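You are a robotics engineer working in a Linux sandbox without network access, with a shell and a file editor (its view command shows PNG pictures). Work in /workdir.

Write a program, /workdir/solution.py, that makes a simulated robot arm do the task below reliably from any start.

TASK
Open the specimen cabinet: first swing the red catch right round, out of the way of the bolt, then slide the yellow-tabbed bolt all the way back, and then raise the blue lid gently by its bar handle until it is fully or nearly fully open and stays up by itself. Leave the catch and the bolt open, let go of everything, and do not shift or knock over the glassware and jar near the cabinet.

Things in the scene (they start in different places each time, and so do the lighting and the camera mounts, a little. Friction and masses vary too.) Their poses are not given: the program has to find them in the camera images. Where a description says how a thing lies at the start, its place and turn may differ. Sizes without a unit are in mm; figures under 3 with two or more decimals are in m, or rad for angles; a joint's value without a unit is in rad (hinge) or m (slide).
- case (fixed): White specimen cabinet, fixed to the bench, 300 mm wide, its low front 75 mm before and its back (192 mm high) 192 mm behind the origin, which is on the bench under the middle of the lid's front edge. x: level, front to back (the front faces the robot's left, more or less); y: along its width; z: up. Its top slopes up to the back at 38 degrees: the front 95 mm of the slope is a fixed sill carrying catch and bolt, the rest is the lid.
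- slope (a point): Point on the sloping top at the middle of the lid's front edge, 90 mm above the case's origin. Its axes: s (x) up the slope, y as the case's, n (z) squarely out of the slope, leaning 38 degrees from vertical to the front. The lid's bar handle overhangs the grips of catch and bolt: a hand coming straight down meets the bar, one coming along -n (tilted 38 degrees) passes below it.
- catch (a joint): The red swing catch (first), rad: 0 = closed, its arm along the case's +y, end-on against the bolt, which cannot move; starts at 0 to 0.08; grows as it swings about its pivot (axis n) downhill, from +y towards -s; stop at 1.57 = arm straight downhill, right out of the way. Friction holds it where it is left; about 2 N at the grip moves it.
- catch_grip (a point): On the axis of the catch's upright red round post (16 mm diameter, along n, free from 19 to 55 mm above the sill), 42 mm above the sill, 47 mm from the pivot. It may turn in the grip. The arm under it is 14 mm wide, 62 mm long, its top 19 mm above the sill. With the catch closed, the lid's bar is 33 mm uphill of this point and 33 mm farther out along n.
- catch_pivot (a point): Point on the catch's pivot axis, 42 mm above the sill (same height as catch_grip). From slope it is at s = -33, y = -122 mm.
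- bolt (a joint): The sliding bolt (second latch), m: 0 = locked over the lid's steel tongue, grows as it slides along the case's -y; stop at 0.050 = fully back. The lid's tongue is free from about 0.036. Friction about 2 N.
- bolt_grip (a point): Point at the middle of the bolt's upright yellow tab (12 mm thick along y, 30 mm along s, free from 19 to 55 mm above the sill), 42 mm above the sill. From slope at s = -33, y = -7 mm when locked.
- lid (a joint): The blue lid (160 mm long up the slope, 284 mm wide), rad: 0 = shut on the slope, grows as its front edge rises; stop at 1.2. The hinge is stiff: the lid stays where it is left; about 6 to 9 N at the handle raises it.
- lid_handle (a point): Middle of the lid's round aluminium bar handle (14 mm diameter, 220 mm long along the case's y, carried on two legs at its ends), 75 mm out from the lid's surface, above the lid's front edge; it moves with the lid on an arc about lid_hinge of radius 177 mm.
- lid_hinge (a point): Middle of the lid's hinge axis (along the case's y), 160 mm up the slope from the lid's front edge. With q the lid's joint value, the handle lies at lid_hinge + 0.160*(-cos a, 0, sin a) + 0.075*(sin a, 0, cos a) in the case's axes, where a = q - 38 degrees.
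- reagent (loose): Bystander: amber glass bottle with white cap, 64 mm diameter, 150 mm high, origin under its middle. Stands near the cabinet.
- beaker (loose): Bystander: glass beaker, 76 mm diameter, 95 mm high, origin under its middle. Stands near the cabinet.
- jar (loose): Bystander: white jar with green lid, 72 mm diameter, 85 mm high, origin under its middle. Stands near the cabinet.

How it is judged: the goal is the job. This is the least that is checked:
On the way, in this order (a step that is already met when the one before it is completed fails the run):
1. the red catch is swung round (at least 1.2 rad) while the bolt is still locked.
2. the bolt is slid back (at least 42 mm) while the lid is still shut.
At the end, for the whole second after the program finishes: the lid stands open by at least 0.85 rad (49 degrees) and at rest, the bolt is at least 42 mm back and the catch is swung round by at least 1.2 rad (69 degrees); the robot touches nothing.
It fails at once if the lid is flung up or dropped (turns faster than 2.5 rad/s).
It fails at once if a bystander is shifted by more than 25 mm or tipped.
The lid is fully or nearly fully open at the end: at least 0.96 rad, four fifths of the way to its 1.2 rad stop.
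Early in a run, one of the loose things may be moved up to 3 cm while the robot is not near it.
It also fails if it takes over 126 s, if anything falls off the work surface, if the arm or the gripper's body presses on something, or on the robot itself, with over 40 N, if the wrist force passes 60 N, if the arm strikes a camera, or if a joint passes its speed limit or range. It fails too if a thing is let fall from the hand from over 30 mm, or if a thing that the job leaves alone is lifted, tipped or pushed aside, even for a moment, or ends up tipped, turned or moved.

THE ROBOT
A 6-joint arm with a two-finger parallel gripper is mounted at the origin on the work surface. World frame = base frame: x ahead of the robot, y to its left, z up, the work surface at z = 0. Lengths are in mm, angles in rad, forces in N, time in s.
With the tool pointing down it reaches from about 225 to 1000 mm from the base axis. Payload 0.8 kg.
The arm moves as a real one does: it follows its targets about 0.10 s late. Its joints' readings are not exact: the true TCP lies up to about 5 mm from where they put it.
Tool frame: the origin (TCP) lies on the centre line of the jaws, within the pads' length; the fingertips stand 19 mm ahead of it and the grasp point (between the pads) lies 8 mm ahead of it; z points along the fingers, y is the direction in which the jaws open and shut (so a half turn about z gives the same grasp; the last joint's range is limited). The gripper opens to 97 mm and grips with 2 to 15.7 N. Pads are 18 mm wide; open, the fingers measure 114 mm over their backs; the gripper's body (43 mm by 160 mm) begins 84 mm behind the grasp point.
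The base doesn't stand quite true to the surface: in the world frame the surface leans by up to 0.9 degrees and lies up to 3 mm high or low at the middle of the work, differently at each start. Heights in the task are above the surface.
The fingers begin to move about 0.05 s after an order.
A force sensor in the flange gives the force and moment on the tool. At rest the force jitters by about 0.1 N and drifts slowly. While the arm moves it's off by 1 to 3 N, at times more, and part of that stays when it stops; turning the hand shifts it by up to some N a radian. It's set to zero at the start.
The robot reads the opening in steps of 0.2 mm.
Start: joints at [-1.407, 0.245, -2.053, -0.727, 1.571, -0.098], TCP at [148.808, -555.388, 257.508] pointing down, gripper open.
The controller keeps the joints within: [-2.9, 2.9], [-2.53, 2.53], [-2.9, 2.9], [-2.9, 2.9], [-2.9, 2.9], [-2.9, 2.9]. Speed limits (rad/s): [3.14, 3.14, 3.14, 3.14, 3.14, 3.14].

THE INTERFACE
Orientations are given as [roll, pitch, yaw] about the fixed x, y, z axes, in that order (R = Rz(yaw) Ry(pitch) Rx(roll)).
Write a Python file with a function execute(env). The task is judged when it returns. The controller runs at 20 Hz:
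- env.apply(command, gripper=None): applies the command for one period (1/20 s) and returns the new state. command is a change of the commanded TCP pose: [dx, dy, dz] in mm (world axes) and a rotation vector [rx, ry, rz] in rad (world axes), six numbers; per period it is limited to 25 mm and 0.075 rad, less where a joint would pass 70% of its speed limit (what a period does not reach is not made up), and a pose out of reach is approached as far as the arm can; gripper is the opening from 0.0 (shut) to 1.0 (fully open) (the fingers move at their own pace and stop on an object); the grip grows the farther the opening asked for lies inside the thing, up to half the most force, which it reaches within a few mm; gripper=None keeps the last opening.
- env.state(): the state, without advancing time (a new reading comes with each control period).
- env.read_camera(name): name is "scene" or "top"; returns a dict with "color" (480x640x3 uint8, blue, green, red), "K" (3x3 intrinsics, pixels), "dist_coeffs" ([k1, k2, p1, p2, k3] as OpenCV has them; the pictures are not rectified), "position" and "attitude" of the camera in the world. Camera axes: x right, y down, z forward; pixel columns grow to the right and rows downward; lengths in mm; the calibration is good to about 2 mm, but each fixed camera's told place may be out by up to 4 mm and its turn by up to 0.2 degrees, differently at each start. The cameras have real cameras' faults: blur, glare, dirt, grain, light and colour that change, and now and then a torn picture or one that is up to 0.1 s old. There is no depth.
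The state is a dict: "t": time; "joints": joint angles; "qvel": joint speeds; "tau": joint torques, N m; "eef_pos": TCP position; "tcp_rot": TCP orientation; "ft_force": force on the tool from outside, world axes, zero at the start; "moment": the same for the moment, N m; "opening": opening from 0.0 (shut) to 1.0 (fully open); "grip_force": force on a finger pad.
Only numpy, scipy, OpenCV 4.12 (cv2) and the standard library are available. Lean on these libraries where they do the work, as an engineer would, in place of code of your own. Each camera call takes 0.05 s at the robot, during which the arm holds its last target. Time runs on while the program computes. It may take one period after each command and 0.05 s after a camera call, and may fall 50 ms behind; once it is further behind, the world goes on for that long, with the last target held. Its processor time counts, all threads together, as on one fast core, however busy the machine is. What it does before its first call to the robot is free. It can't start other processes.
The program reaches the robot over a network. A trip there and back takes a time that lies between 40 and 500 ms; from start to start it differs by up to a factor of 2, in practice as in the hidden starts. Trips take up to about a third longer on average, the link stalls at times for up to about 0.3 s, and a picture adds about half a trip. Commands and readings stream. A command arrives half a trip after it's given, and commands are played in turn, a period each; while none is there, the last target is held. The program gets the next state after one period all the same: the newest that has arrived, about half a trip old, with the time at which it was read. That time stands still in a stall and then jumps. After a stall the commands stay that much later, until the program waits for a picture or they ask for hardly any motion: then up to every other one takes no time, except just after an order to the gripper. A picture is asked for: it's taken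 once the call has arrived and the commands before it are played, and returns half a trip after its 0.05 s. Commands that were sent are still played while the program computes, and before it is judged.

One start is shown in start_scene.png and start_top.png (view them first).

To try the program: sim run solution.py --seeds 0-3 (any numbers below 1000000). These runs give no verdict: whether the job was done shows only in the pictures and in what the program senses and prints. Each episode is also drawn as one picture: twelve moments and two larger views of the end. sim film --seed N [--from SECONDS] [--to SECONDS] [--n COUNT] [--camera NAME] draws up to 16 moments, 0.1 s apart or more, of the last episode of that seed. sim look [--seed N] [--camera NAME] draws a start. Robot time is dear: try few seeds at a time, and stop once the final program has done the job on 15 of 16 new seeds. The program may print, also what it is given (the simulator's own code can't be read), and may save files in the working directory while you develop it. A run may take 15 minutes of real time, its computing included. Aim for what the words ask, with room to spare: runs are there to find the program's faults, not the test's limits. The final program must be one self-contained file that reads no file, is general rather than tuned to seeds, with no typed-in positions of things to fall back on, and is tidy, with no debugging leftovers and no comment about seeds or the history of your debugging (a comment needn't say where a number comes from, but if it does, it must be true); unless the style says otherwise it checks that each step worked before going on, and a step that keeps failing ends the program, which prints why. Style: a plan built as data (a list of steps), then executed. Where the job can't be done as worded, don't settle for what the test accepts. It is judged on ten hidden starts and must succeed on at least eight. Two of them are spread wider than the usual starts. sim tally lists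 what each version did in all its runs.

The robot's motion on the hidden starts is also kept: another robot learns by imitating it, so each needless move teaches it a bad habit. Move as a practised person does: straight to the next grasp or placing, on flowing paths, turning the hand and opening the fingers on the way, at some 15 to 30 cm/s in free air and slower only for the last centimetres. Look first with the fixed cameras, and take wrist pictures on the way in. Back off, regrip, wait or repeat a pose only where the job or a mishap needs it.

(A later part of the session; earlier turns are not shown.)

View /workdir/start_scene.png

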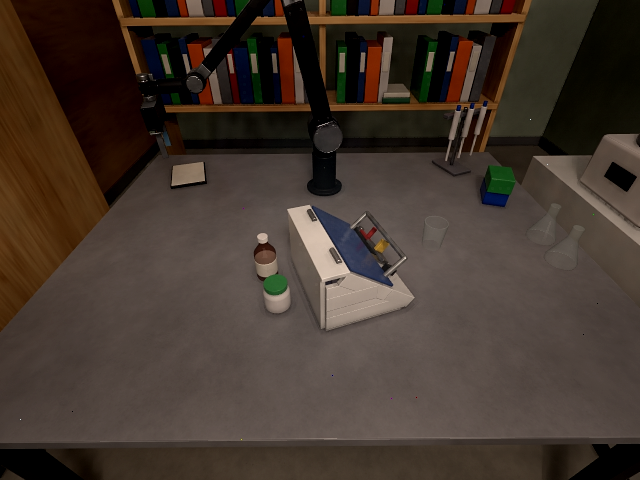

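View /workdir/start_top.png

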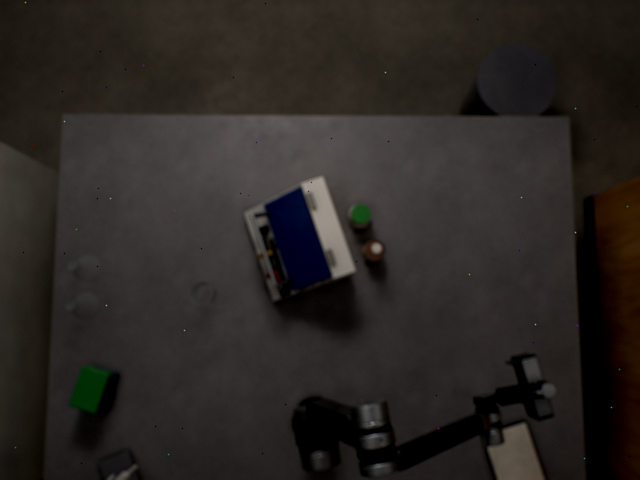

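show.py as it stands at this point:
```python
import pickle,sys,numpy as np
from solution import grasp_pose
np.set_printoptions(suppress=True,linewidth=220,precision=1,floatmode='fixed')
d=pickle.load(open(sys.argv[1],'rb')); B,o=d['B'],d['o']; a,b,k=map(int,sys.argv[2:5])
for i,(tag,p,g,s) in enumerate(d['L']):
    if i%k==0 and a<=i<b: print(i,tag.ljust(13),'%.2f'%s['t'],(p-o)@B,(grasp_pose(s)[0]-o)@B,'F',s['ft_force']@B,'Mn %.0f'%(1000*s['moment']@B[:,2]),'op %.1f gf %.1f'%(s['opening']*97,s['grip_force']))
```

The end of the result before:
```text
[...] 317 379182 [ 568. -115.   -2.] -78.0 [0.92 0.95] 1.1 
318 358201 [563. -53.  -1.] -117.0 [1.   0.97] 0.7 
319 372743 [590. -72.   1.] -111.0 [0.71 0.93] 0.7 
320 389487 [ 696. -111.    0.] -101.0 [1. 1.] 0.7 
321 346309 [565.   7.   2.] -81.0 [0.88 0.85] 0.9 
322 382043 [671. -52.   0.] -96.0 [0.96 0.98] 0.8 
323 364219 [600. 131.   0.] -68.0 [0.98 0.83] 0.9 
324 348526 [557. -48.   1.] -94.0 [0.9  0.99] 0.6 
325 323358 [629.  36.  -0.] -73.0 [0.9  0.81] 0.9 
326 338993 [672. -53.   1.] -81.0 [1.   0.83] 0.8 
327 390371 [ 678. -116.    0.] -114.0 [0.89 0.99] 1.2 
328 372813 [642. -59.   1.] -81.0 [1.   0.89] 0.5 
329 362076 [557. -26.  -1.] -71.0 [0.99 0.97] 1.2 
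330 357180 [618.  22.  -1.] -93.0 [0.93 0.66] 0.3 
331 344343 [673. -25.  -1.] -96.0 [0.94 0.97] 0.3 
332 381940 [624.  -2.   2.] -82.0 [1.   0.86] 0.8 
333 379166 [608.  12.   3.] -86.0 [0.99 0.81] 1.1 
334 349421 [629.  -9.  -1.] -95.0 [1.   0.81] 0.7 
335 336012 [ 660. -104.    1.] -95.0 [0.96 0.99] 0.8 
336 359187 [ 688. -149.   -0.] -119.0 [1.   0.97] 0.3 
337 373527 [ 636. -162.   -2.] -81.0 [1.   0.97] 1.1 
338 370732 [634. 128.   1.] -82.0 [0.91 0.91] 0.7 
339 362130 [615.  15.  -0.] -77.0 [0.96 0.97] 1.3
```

```bash
cd /workdir; for r in 301,312,315,316 318,323,336,337 400-403 404-407; do sim run solution.py --seeds $r | grep -v "printed\|drawn"; done; sim tally | tail -1; python3 - <<'E'
import cv2,glob,numpy as np
ims=[]
for s in [301,312,315,316,318,323,336,337,*range(400,408)]:
    f=glob.glob(f'pics/film_*_{s}.png'); c=cv2.imread(f[0])[725:1085,710:1070] if f else np.zeros((9,9,3),np.uint8)
    c=cv2.resize(c,(480,480),interpolation=cv2.INTER_CUBIC); cv2.putText(c,str(s),(5,25),0,.8,(0,255,255),2); ims.append(c)
cv2.imwrite('pics/b.png',np.vstack([np.hstack(ims[k:k+4]) for k in range(0,16,4)]))
E
grep -n "seed\|open(\|pickle" solution.py; awk 'length>100' solution.py
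```

View /workdir/pics/b.png

```text
seed 301: ran (22.21 s, 0.07 s of it while the program computed)
  peaks (forces smoothed over 0.04 s; joint_speed as a share of its limit): {'wrist_N': 21.28, 'joint_speed': 0.44}
    Open: catch 1.57 rad, bolt 50 mm, lid 1.21 rad.
seed 312: ran (21.9 s, 0.07 s of it while the program computed)
  peaks (forces smoothed over 0.04 s; joint_speed as a share of its limit): {'wrist_N': 19.87, 'joint_speed': 0.47}
    Open: catch 1.58 rad, bolt 50 mm, lid 1.19 rad.
seed 315: ran (22.44 s, 0.07 s of it while the program computed)
  peaks (forces smoothed over 0.04 s; joint_speed as a share of its limit): {'wrist_N': 19.28, 'joint_speed': 0.45}
    Open: catch 1.56 rad, bolt 50 mm, lid 1.15 rad.
seed 316: ran (22.65 s, 0.07 s of it while the program computed)
  peaks (forces smoothed over 0.04 s; joint_speed as a share of its limit): {'wrist_N': 19.51, 'joint_speed': 0.46}
    Open: catch 1.56 rad, bolt 51 mm, lid 1.16 rad.
4 run
seed 318: ran (23.31 s, 0.07 s of it while the program computed)
  peaks (forces smoothed over 0.04 s; joint_speed as a share of its limit): {'wrist_N': 19.11, 'joint_speed': 0.47}
    Open: catch 1.57 rad, bolt 50 mm, lid 1.19 rad.
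seed 323: ran (22.17 s, 0.06 s of it while the program computed)
  peaks (forces smoothed over 0.04 s; joint_speed as a share of its limit): {'wrist_N': 17.1, 'joint_speed': 0.46}
    Open: catch 1.58 rad, bolt 51 mm, lid 1.17 rad.
seed 336: ran (23.85 s, 0.07 s of it while the program computed)
  peaks (forces smoothed over 0.04 s; joint_speed as a share of its limit): {'wrist_N': 21.67, 'joint_speed': 0.46}
    Open: catch 1.60 rad, bolt 50 mm, lid 1.18 rad.
seed 337: ran (23.24 s, 0.07 s of it while the program computed)
  peaks (forces smoothed over 0.04 s; joint_speed as a share of its limit): {'wrist_N': 18.41, 'joint_speed': 0.45}
    Open: catch 1.58 rad, bolt 51 mm, lid 1.21 rad.
4 run
seed 400: ran (22.31 s, 0.06 s of it while the program computed)
  peaks (forces smoothed over 0.04 s; joint_speed as a share of its limit): {'wrist_N': 20.96, 'joint_speed': 0.46}
    Open: catch 1.59 rad, bolt 50 mm, lid 1.17 rad.
seed 401: ran (21.44 s, 0.07 s of it while the program computed)
  peaks (forces smoothed over 0.04 s; joint_speed as a share of its limit): {'wrist_N': 18.86, 'joint_speed': 0.45}
    Open: catch 1.57 rad, bolt 52 mm, lid 1.21 rad.
seed 402: ran (22.25 s, 0.07 s of it while the program computed)
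  peaks (forces smoothed over 0.04 s; joint_speed as a share of its limit): {'wrist_N': 19.55, 'joint_speed': 0.47}
    Open: catch 1.57 rad, bolt 50 mm, lid 1.19 rad.
seed 403: ran (22.57 s, 0.08 s of it while the program computed)
  peaks (forces smoothed over 0.04 s; joint_speed as a share of its limit): {'wrist_N': 18.77, 'joint_speed': 0.46}
    Open: catch 1.58 rad, bolt 51 mm, lid 1.17 rad.
4 run
seed 404: ran (22.27 s, 0.07 s of it while the program computed)
  peaks (forces smoothed over 0.04 s; joint_speed as a share of its limit): {'wrist_N': 18.68, 'joint_speed': 0.47}
    Open: catch 1.57 rad, bolt 50 mm, lid 1.17 rad.
seed 405: ran (28.09 s, 0.05 s of it while the program computed)
  peaks (forces smoothed over 0.04 s; joint_speed as a share of its limit): {'wrist_N': 21.93, 'joint_speed': 0.45}
    Step 'check' failed: the catch got only as far as 1.03.
    Open: catch 1.51 rad, bolt 49 mm, lid 1.21 rad.
seed 406: ran (23.83 s, 0.06 s of it while the program computed)
  peaks (forces smoothed over 0.04 s; joint_speed as a share of its limit): {'wrist_N': 16.86, 'joint_speed': 0.46}
    Open: catch 1.58 rad, bolt 50 mm, lid 1.16 rad.
seed 407: ran (22.34 s, 0.05 s of it while the program computed)
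  peaks (forces smoothed over 0.04 s; joint_speed as a share of its limit): {'wrist_N': 15.93, 'joint_speed': 0.46}
    Open: catch 1.57 rad, bolt 51 mm, lid 1.16 rad.
4 run
version 13, solution.py as it stands: 16 runs, on seeds 301,312,315-316,318,323,336-337,400-407; peak wrist force 22 N, highest fall 0 mm, largest shift of a thing to be left alone 0 mm
324:def is_open(state):
477:        free = next(r for r in reversed(arm.readings) if is_open(r))
506:    def await_open(self):
507:        self.arm.hold_until(lambda: is_open(self.arm.readings[-1]), "the fingers did not open")
510:        self.await_open()
528:            self.await_open()
```

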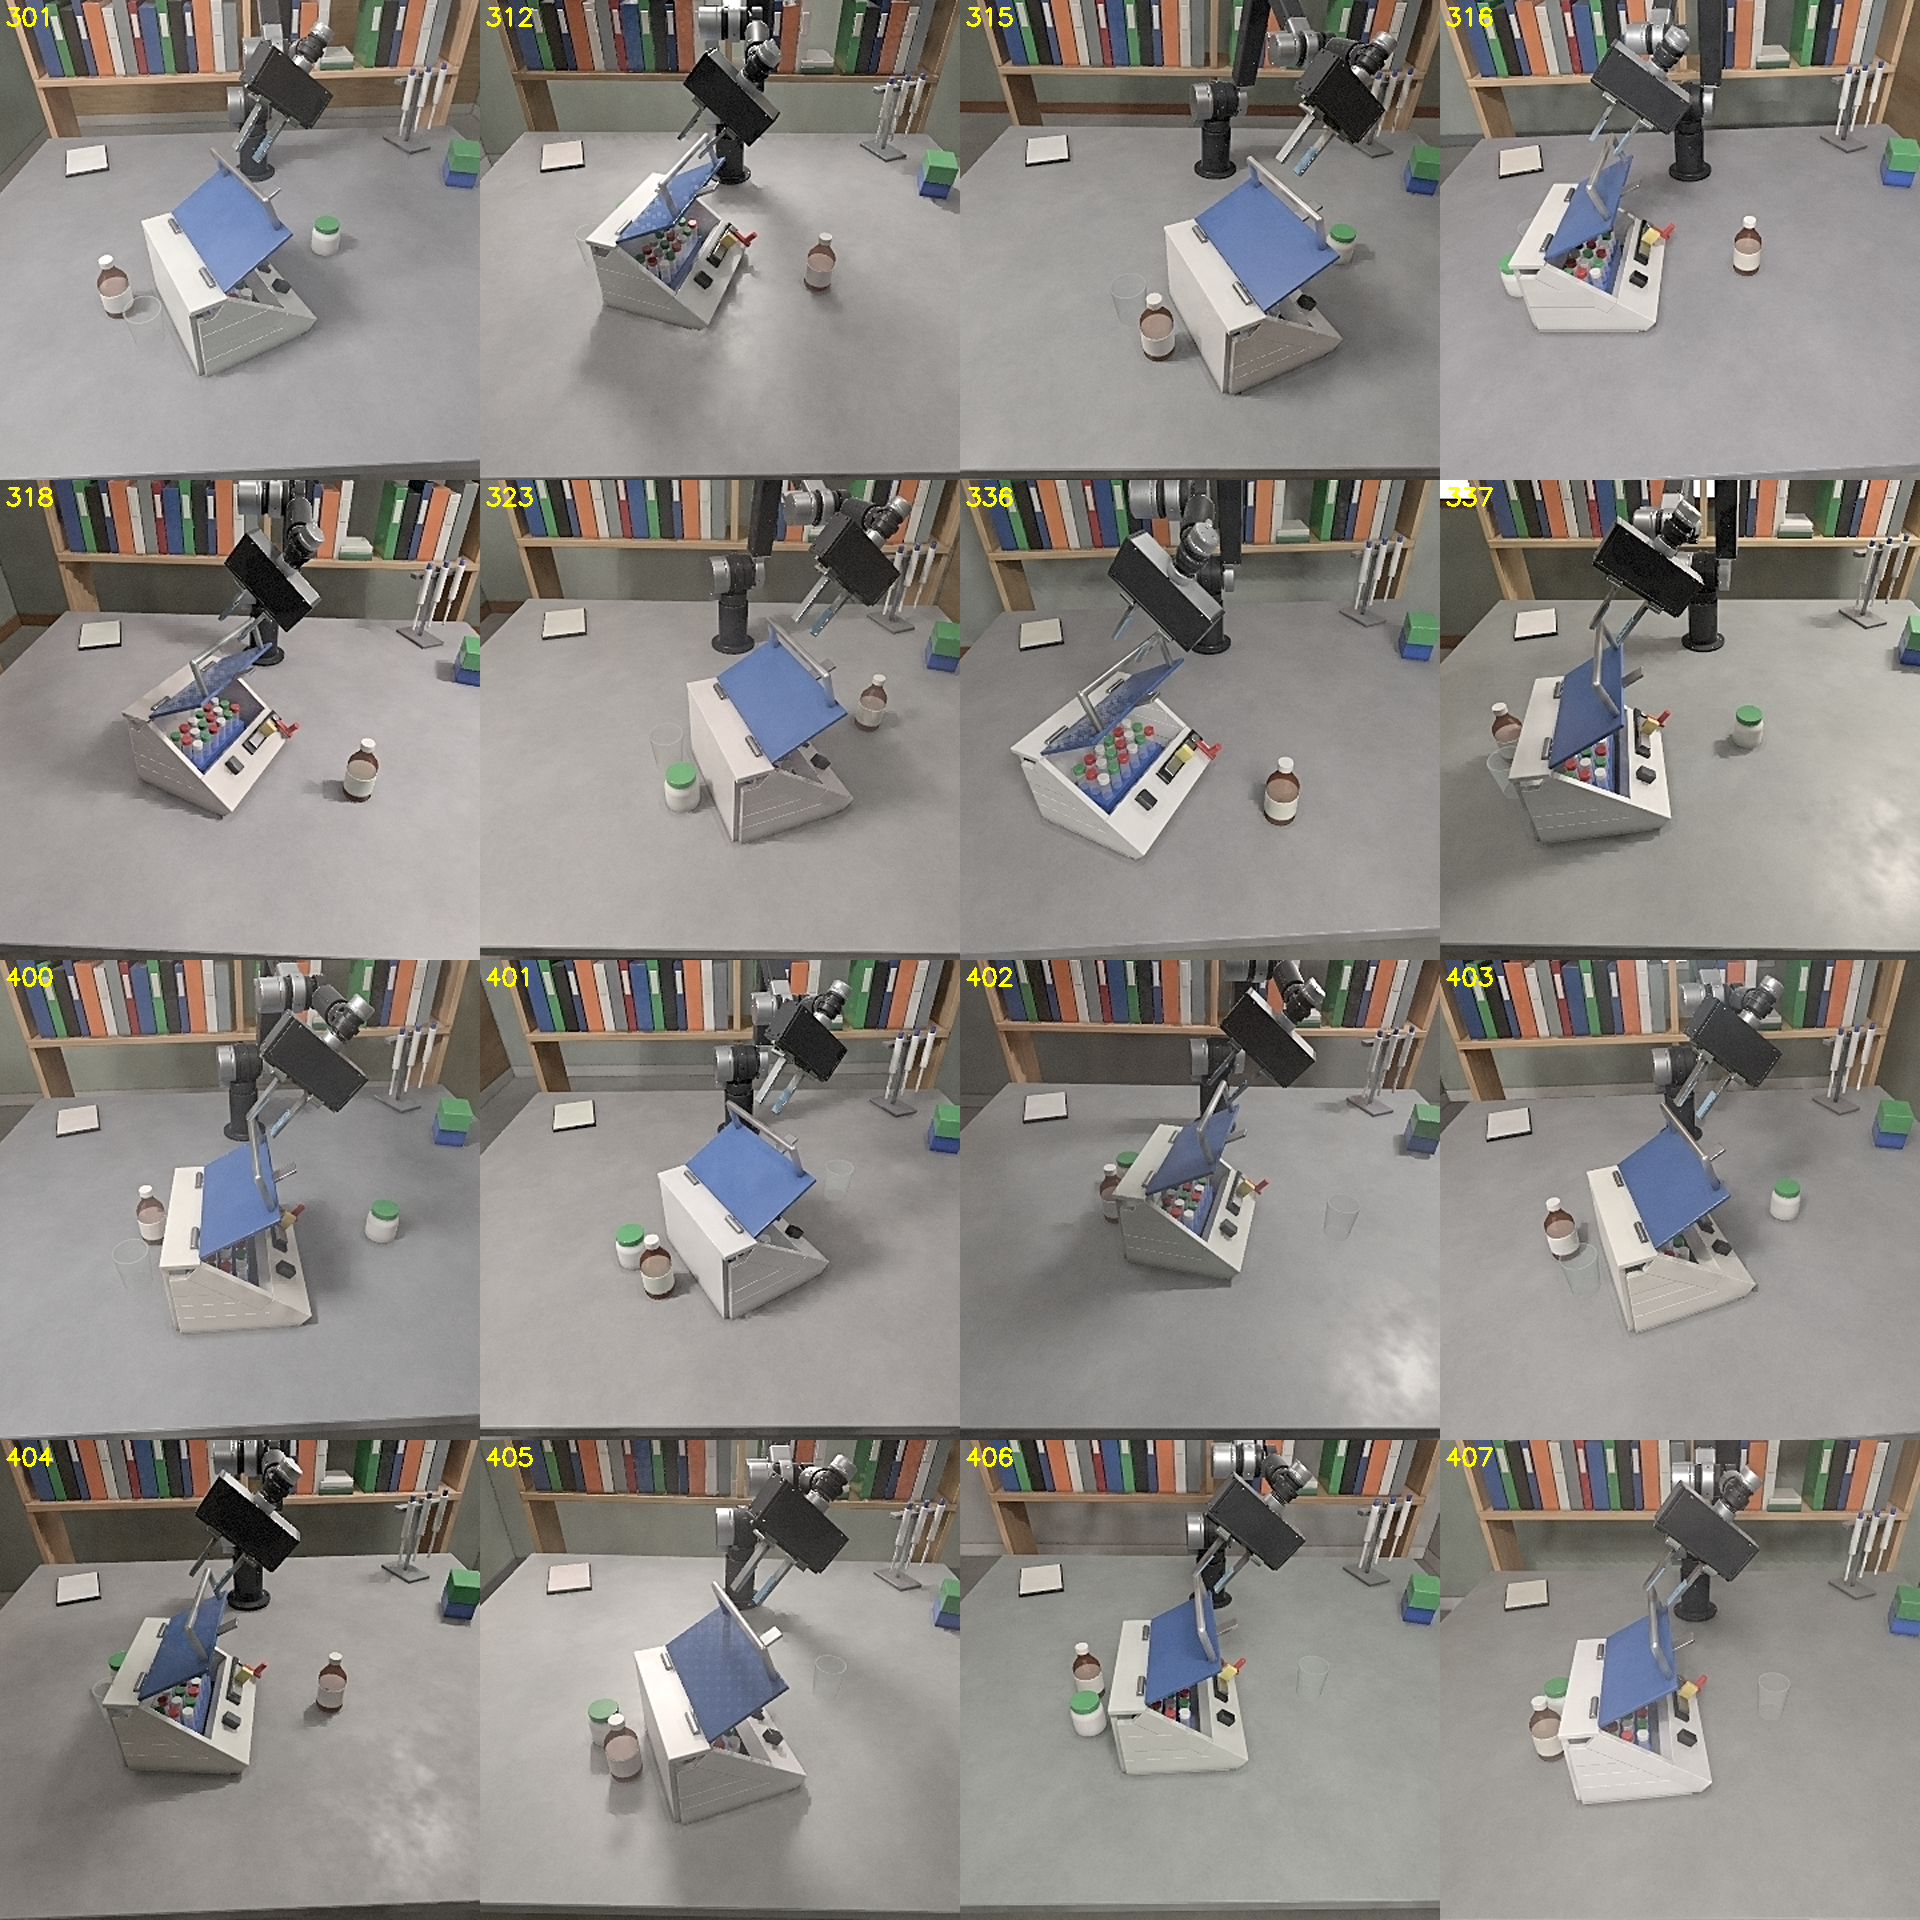

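```bash
cd /workdir; cat solution.py wrap.txt > dev.py; sim run dev.py --seeds 405 | tee o.txt; python3 show.py $(grep -o 'logs/.*pkl' o.txt) 100 290 3 | cut -c1-150
```

```text
seed 405: ran (28.29 s, 0.15 s of it while the program computed)
  peaks (forces smoothed over 0.04 s; joint_speed as a share of its limit): {'wrist_N': 21.99, 'joint_speed': 0.45}
  printed:
      1.0 locate: [644.9   3.3  -0.7] yaw -69
      5.4 align:catch dcorr [-2.9  0.8  2.0] op 43.9
      7.2 grip:catch dcorr [0.0 5.3 0.0] op 19.2 dF [ -1.6  15.4 -13.9] Mn 50
     11.1 check:catch value 1.06
    Step 'check' failed: the catch got only as far as 1.06.
     14.2 grip:catch dcorr [-0.0 -2.6 -0.0] op 15.7 dF [ 3.3 -4.2  1.3] Mn 103
     17.2 check:catch value 1.53
     18.1 grip:bolt dcorr [ 0.0 -0.2 -0.0] op 12.3 dF [ 0.3  0.9 -2.5] Mn -23
     21.9 check:bolt value 48.12
     22.6 grip:lid dcorr [ 5.3 -0.0 -0.0] op 13.0 dF [11.0 -8.8  8.2] Mn -44
     26.1 check:lid value 1.21
     26.8 inspect:lid seen 1.22
    Open: catch 1.53 rad, bolt 48 mm, lid 1.21 rad.
    catch maxF 16 op 14.6..15.7 | bolt maxF 20 op 12.1..25.3 | lid maxF 17 op 13.0..16.3 | logs/12603_-280.pkl
seed 405 drawn, picture: /workdir/pics/film_116_405.png
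1 run
102 grip:catch    6.72 [-35.6 -74.2  44.0] [-37.4 -77.9  43.4] F [ 0.0 -0.4 -1.9] Mn -9 op 43.9 gf 0.0
105 grip:catch    6.88 [-35.6 -74.2  44.0] [-36.5 -76.3  42.2] F [ 0.8 -1.1 -2.2] Mn -7 op 43.0 gf 0.0
108 grip:catch    7.02 [-35.6 -74.2  44.0] [-36.1 -73.8  42.9] F [ -1.1  14.3 -13.6] Mn 75 op 25.9 gf 7.6
111 grip:catch    7.17 [-35.6 -74.2  44.0] [-35.7 -70.5  43.3] F [ -2.4  15.2 -16.5] Mn 70 op 19.2 gf 7.7
114 drive:catch   7.27 [-35.6 -74.2  44.0] [-35.7 -70.5  43.3] F [ -2.6  15.2 -16.2] Mn 77 op 19.2 gf 7.7
117 drive:catch   7.39 [-37.0 -72.7  44.0] [-35.7 -70.5  43.3] F [ -2.6  15.0 -16.2] Mn 71 op 19.2 gf 7.7
120 drive:catch   7.62 [-42.5 -70.6  44.0] [-35.7 -70.5  43.3] F [ -2.5  14.9 -16.3] Mn 79 op 19.2 gf 7.7
123 drive:catch   7.78 [-50.8 -71.5  44.0] [-35.7 -70.4  43.3] F [ -2.3  14.8 -16.8] Mn 64 op 19.0 gf 7.7
126 drive:catch   7.92 [-59.2 -74.6  44.0] [-35.8 -68.8  43.2] F [  0.3  10.4 -13.0] Mn 35 op 15.9 gf 7.7
129 drive:catch   8.09 [-67.1 -78.8  44.0] [-39.7 -68.5  42.7] F [ 2.4  2.8 -0.8] Mn 79 op 15.9 gf 7.9
132 drive:catch   8.22 [-74.3 -84.1  44.0] [-46.7 -69.2  42.8] F [ 3.8  1.7 -1.3] Mn 70 op 15.9 gf 7.9
135 drive:catch   8.38 [-80.6 -90.5  44.0] [-58.5 -72.6  43.1] F [ 0.5  6.7 -3.3] Mn -0 op 15.9 gf 7.8
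138 drive:catch   8.53 [-85.6 -97.9  44.0] [-68.1 -77.2  43.2] F [-0.6  6.5 -0.2] Mn -11 op 15.7 gf 8.1
141 drive:catch   8.68 [ -88.6 -106.2   44.0] [-76.5 -83.2  43.2] F [0.5 4.1 2.5] Mn -37 op 15.2 gf 7.9
144 drive:catch   8.82 [ -89.7 -114.5   44.0] [-83.4 -89.7  43.1] F [2.8 2.1 6.2] Mn -9 op 14.4 gf 7.5
147 drive:catch   8.94 [ -89.8 -119.3   44.0] [-88.9 -96.3  42.5] F [5.6 0.1 3.4] Mn 12 op 13.0 gf 6.0
150 release:catch 9.10 [ -89.8 -120.1   44.0] [ -96.6 -106.6   42.0] F [-6.5  3.6  0.8] Mn -121 op 2.9 gf 5.1
153 reach:bolt    9.28 [ -89.8 -120.1   44.0] [ -98.4 -116.8   42.2] F [-8.1  4.7  0.4] Mn -165 op 0.6 gf 4.1
156 reach:bolt    9.43 [ -89.8 -120.1   47.0] [ -98.2 -117.9   43.0] F [-10.1   9.8  -2.3] Mn -342 op 0.6 gf 5.4
159 reach:bolt    9.54 [ -89.6 -119.5   62.4] [ -98.6 -120.5   42.6] F [-6.4 -2.7  2.5] Mn 80 op 6.5 gf 3.9
162 reach:bolt    9.74 [ -85.9 -111.4   79.6] [ -97.4 -122.4   42.8] F [-4.1 -1.5 -2.0] Mn 135 op 34.9 gf 1.4
165 reach:bolt    9.86 [-76.6 -90.9  84.4] [ -95.2 -122.9   45.7] F [-9.3  0.6 -7.4] Mn 152 op 43.2 gf 3.7
168 reach:bolt    10.03 [-65.5 -66.3  84.9] [ -91.9 -122.8   60.1] F [-5.3  1.0 -6.0] Mn 63 op 43.9 gf 2.4
171 reach:bolt    10.13 [-54.4 -41.7  85.3] [ -87.3 -120.0   72.1] F [-0.4 -0.6 -1.2] Mn 34 op 43.9 gf 0.0
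174 reach:bolt    10.32 [-43.7 -18.1  85.3] [-73.7 -94.3  82.5] F [-0.4  0.3 -1.9] Mn 17 op 43.9 gf 0.0
177 reach:bolt    10.46 [-37.1  -3.5  80.6] [-61.8 -71.6  85.2] F [ 1.1  0.2 -1.4] Mn 8 op 43.9 gf 0.0
180 reach:bolt    10.57 [-35.9  -0.9  69.9] [-53.6 -54.0  85.5] F [-1.1 -0.3 -1.0] Mn 19 op 43.9 gf 0.0
183 reach:bolt    10.79 [-35.9  -0.9  58.0] [-37.7 -18.9  85.2] F [-2.4 -0.1 -3.5] Mn 17 op 43.9 gf 0.0
186 reach:bolt    10.94 [-35.9  -0.9  48.1] [-34.7  -5.6  79.6] F [ 0.4 -1.7 -2.3] Mn -3 op 43.9 gf 0.0
189 reach:bolt    11.07 [-35.9  -0.9  44.3] [-37.4  -2.3  70.1] F [ 0.1 -0.6 -1.6] Mn 3 op 43.9 gf 0.0
192 check:catch   11.23 [-35.9  -0.9  44.0] [-37.4  -2.1  56.3] F [-0.3 -0.6 -2.7] Mn 10 op 43.9 gf 0.0
195 check:catch   11.38 [-35.9  -0.9  44.2] [-36.7  -2.1  46.2] F [ 0.0 -0.5 -1.7] Mn -8 op 43.9 gf 0.0
198 check:catch   11.48 [-35.9  -0.9  50.6] [-36.5  -2.0  43.2] F [-0.6 -0.1 -1.7] Mn 15 op 43.9 gf 0.0
201 check:catch   11.68 [-35.9  -0.9  69.6] [-36.1  -1.6  42.8] F [-0.3 -0.4 -1.9] Mn 16 op 43.9 gf 0.0
204 check:catch   11.83 [-35.9  -0.9  83.7] [-36.4  -1.9  42.6] F [-0.2 -0.0 -1.9] Mn 5 op 43.9 gf 0.0
207 reach:catch   11.85 [-35.9  -0.9  86.0] [-36.6  -2.2  42.4] F [ 0.3 -0.7 -2.6] Mn -9 op 43.9 gf 0.0
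210 reach:catch   12.12 [-37.2  -3.5  86.0] [-34.9  -0.5  71.1] F [-0.7 -1.0 -1.7] Mn 4 op 43.9 gf 0.0
213 reach:catch   12.29 [-44.5 -17.8  85.7] [-34.9  -0.1  79.7] F [ 0.1 -0.1 -2.7] Mn 8 op 43.9 gf 0.0
216 reach:catch   12.43 [-56.4 -41.0  85.2] [-35.2   0.2  84.1] F [-0.2 -0.5 -2.5] Mn 6 op 43.9 gf 0.0
219 reach:catch   12.56 [-68.6 -64.9  84.6] [-35.8  -1.1  84.9] F [-0.1 -0.3 -2.7] Mn 10 op 43.9 gf 0.0
222 reach:catch   12.64 [-78.7 -84.8  82.1] [-38.0  -5.0  84.3] F [-0.1 -0.5 -2.6] Mn -11 op 43.9 gf 0.0
225 reach:catch   12.87 [-82.6 -92.4  73.7] [-52.3 -31.3  84.5] F [ 0.2  1.9 -3.0] Mn -20 op 43.9 gf 0.0
228 reach:catch   13.01 [-82.9 -92.9  61.9] [-64.6 -53.8  84.8] F [ 0.5 -0.3 -2.2] Mn -4 op 43.9 gf 0.0
231 reach:catch   13.10 [-82.9 -92.9  50.8] [-72.6 -68.0  85.0] F [ 0.9  0.6 -3.0] Mn -9 op 43.9 gf 0.0
234 reach:catch   13.32 [-82.9 -92.9  44.9] [-81.7 -89.9  80.9] F [-0.7 -0.7 -1.6] Mn 19 op 43.9 gf 0.0
237 grip:catch    13.47 [-82.9 -92.9  44.0] [-81.9 -92.0  68.7] F [-0.4  0.3 -1.2] Mn 0 op 43.9 gf 0.0
240 grip:catch    13.63 [-82.9 -92.9  44.0] [-83.1 -93.9  53.5] F [-1.2 -0.7 -1.8] Mn 2 op 43.9 gf 0.0
243 grip:catch    13.78 [-82.9 -92.9  44.0] [-83.8 -95.3  44.3] F [-0.5 -0.0 -2.1] Mn 11 op 43.9 gf 0.0
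246 grip:catch    13.93 [-82.9 -92.9  44.0] [-83.9 -95.5  42.3] F [-0.4 -0.6 -1.4] Mn 23 op 42.2 gf 0.0
249 grip:catch    14.08 [-82.9 -92.9  44.0] [-83.5 -95.6  42.3] F [ 3.5 -4.4 -0.6] Mn 143 op 21.9 gf 1.8
252 grip:catch    14.23 [-82.9 -92.9  44.0] [-83.2 -95.5  42.2] F [ 2.9 -3.9  0.1] Mn 103 op 15.7 gf 7.7
255 drive:catch   14.36 [-82.9 -93.2  44.0] [-83.0 -95.2  42.2] F [ 2.9 -5.1 -0.9] Mn 63 op 15.7 gf 7.6
258 drive:catch   14.54 [-84.3 -96.5  44.0] [-82.9 -95.0  42.3] F [ 2.7 -5.1 -1.5] Mn 65 op 15.7 gf 7.6
261 drive:catch   14.63 [ -87.2 -103.9   44.0] [-82.9 -95.0  42.3] F [ 2.9 -5.2 -1.6] Mn 66 op 15.7 gf 7.6
264 drive:catch   14.82 [ -89.3 -112.5   44.0] [-82.9 -94.7  42.3] F [ 3.4 -5.7 -2.8] Mn 81 op 15.7 gf 7.6
267 drive:catch   14.94 [ -89.9 -119.8   44.0] [-82.9 -94.7  42.4] F [ 5.5 -0.5 -3.3] Mn 10 op 15.7 gf 7.7
270 drive:catch   15.08 [ -89.8 -122.5   44.0] [ -86.2 -100.0   42.2] F [5.5 1.2 3.4] Mn 28 op 15.5 gf 7.9
273 release:catch 15.28 [ -89.8 -122.7   44.0] [ -90.6 -111.0   42.5] F [2.2 3.7 3.3] Mn -50 op 14.8 gf 7.7
276 reach:bolt    15.43 [ -89.8 -122.7   44.2] [ -91.4 -115.6   43.1] F [-3.6 14.6 -6.8] Mn -511 op 14.6 gf 7.7
279 reach:bolt    15.55 [ -89.8 -122.7   50.6] [ -91.4 -115.6   43.2] F [-4.0 15.3 -6.5] Mn -553 op 14.6 gf 7.7
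282 reach:bolt    15.73 [ -89.0 -120.8   69.2] [ -92.1 -121.9   41.7] F [ 0.4 -0.2 -2.0] Mn -5 op 33.2 gf 0.0
285 reach:bolt    15.87 [ -83.3 -108.3   82.4] [ -91.0 -123.1   42.8] F [-0.0  0.3 -1.4] Mn -1 op 43.2 gf 0.0
288 reach:bolt    16.04 [-72.9 -85.4  84.6] [ -88.7 -124.3   51.7] F [-0.2  0.4 -2.6] Mn 22 op 43.9 gf 0.0
```

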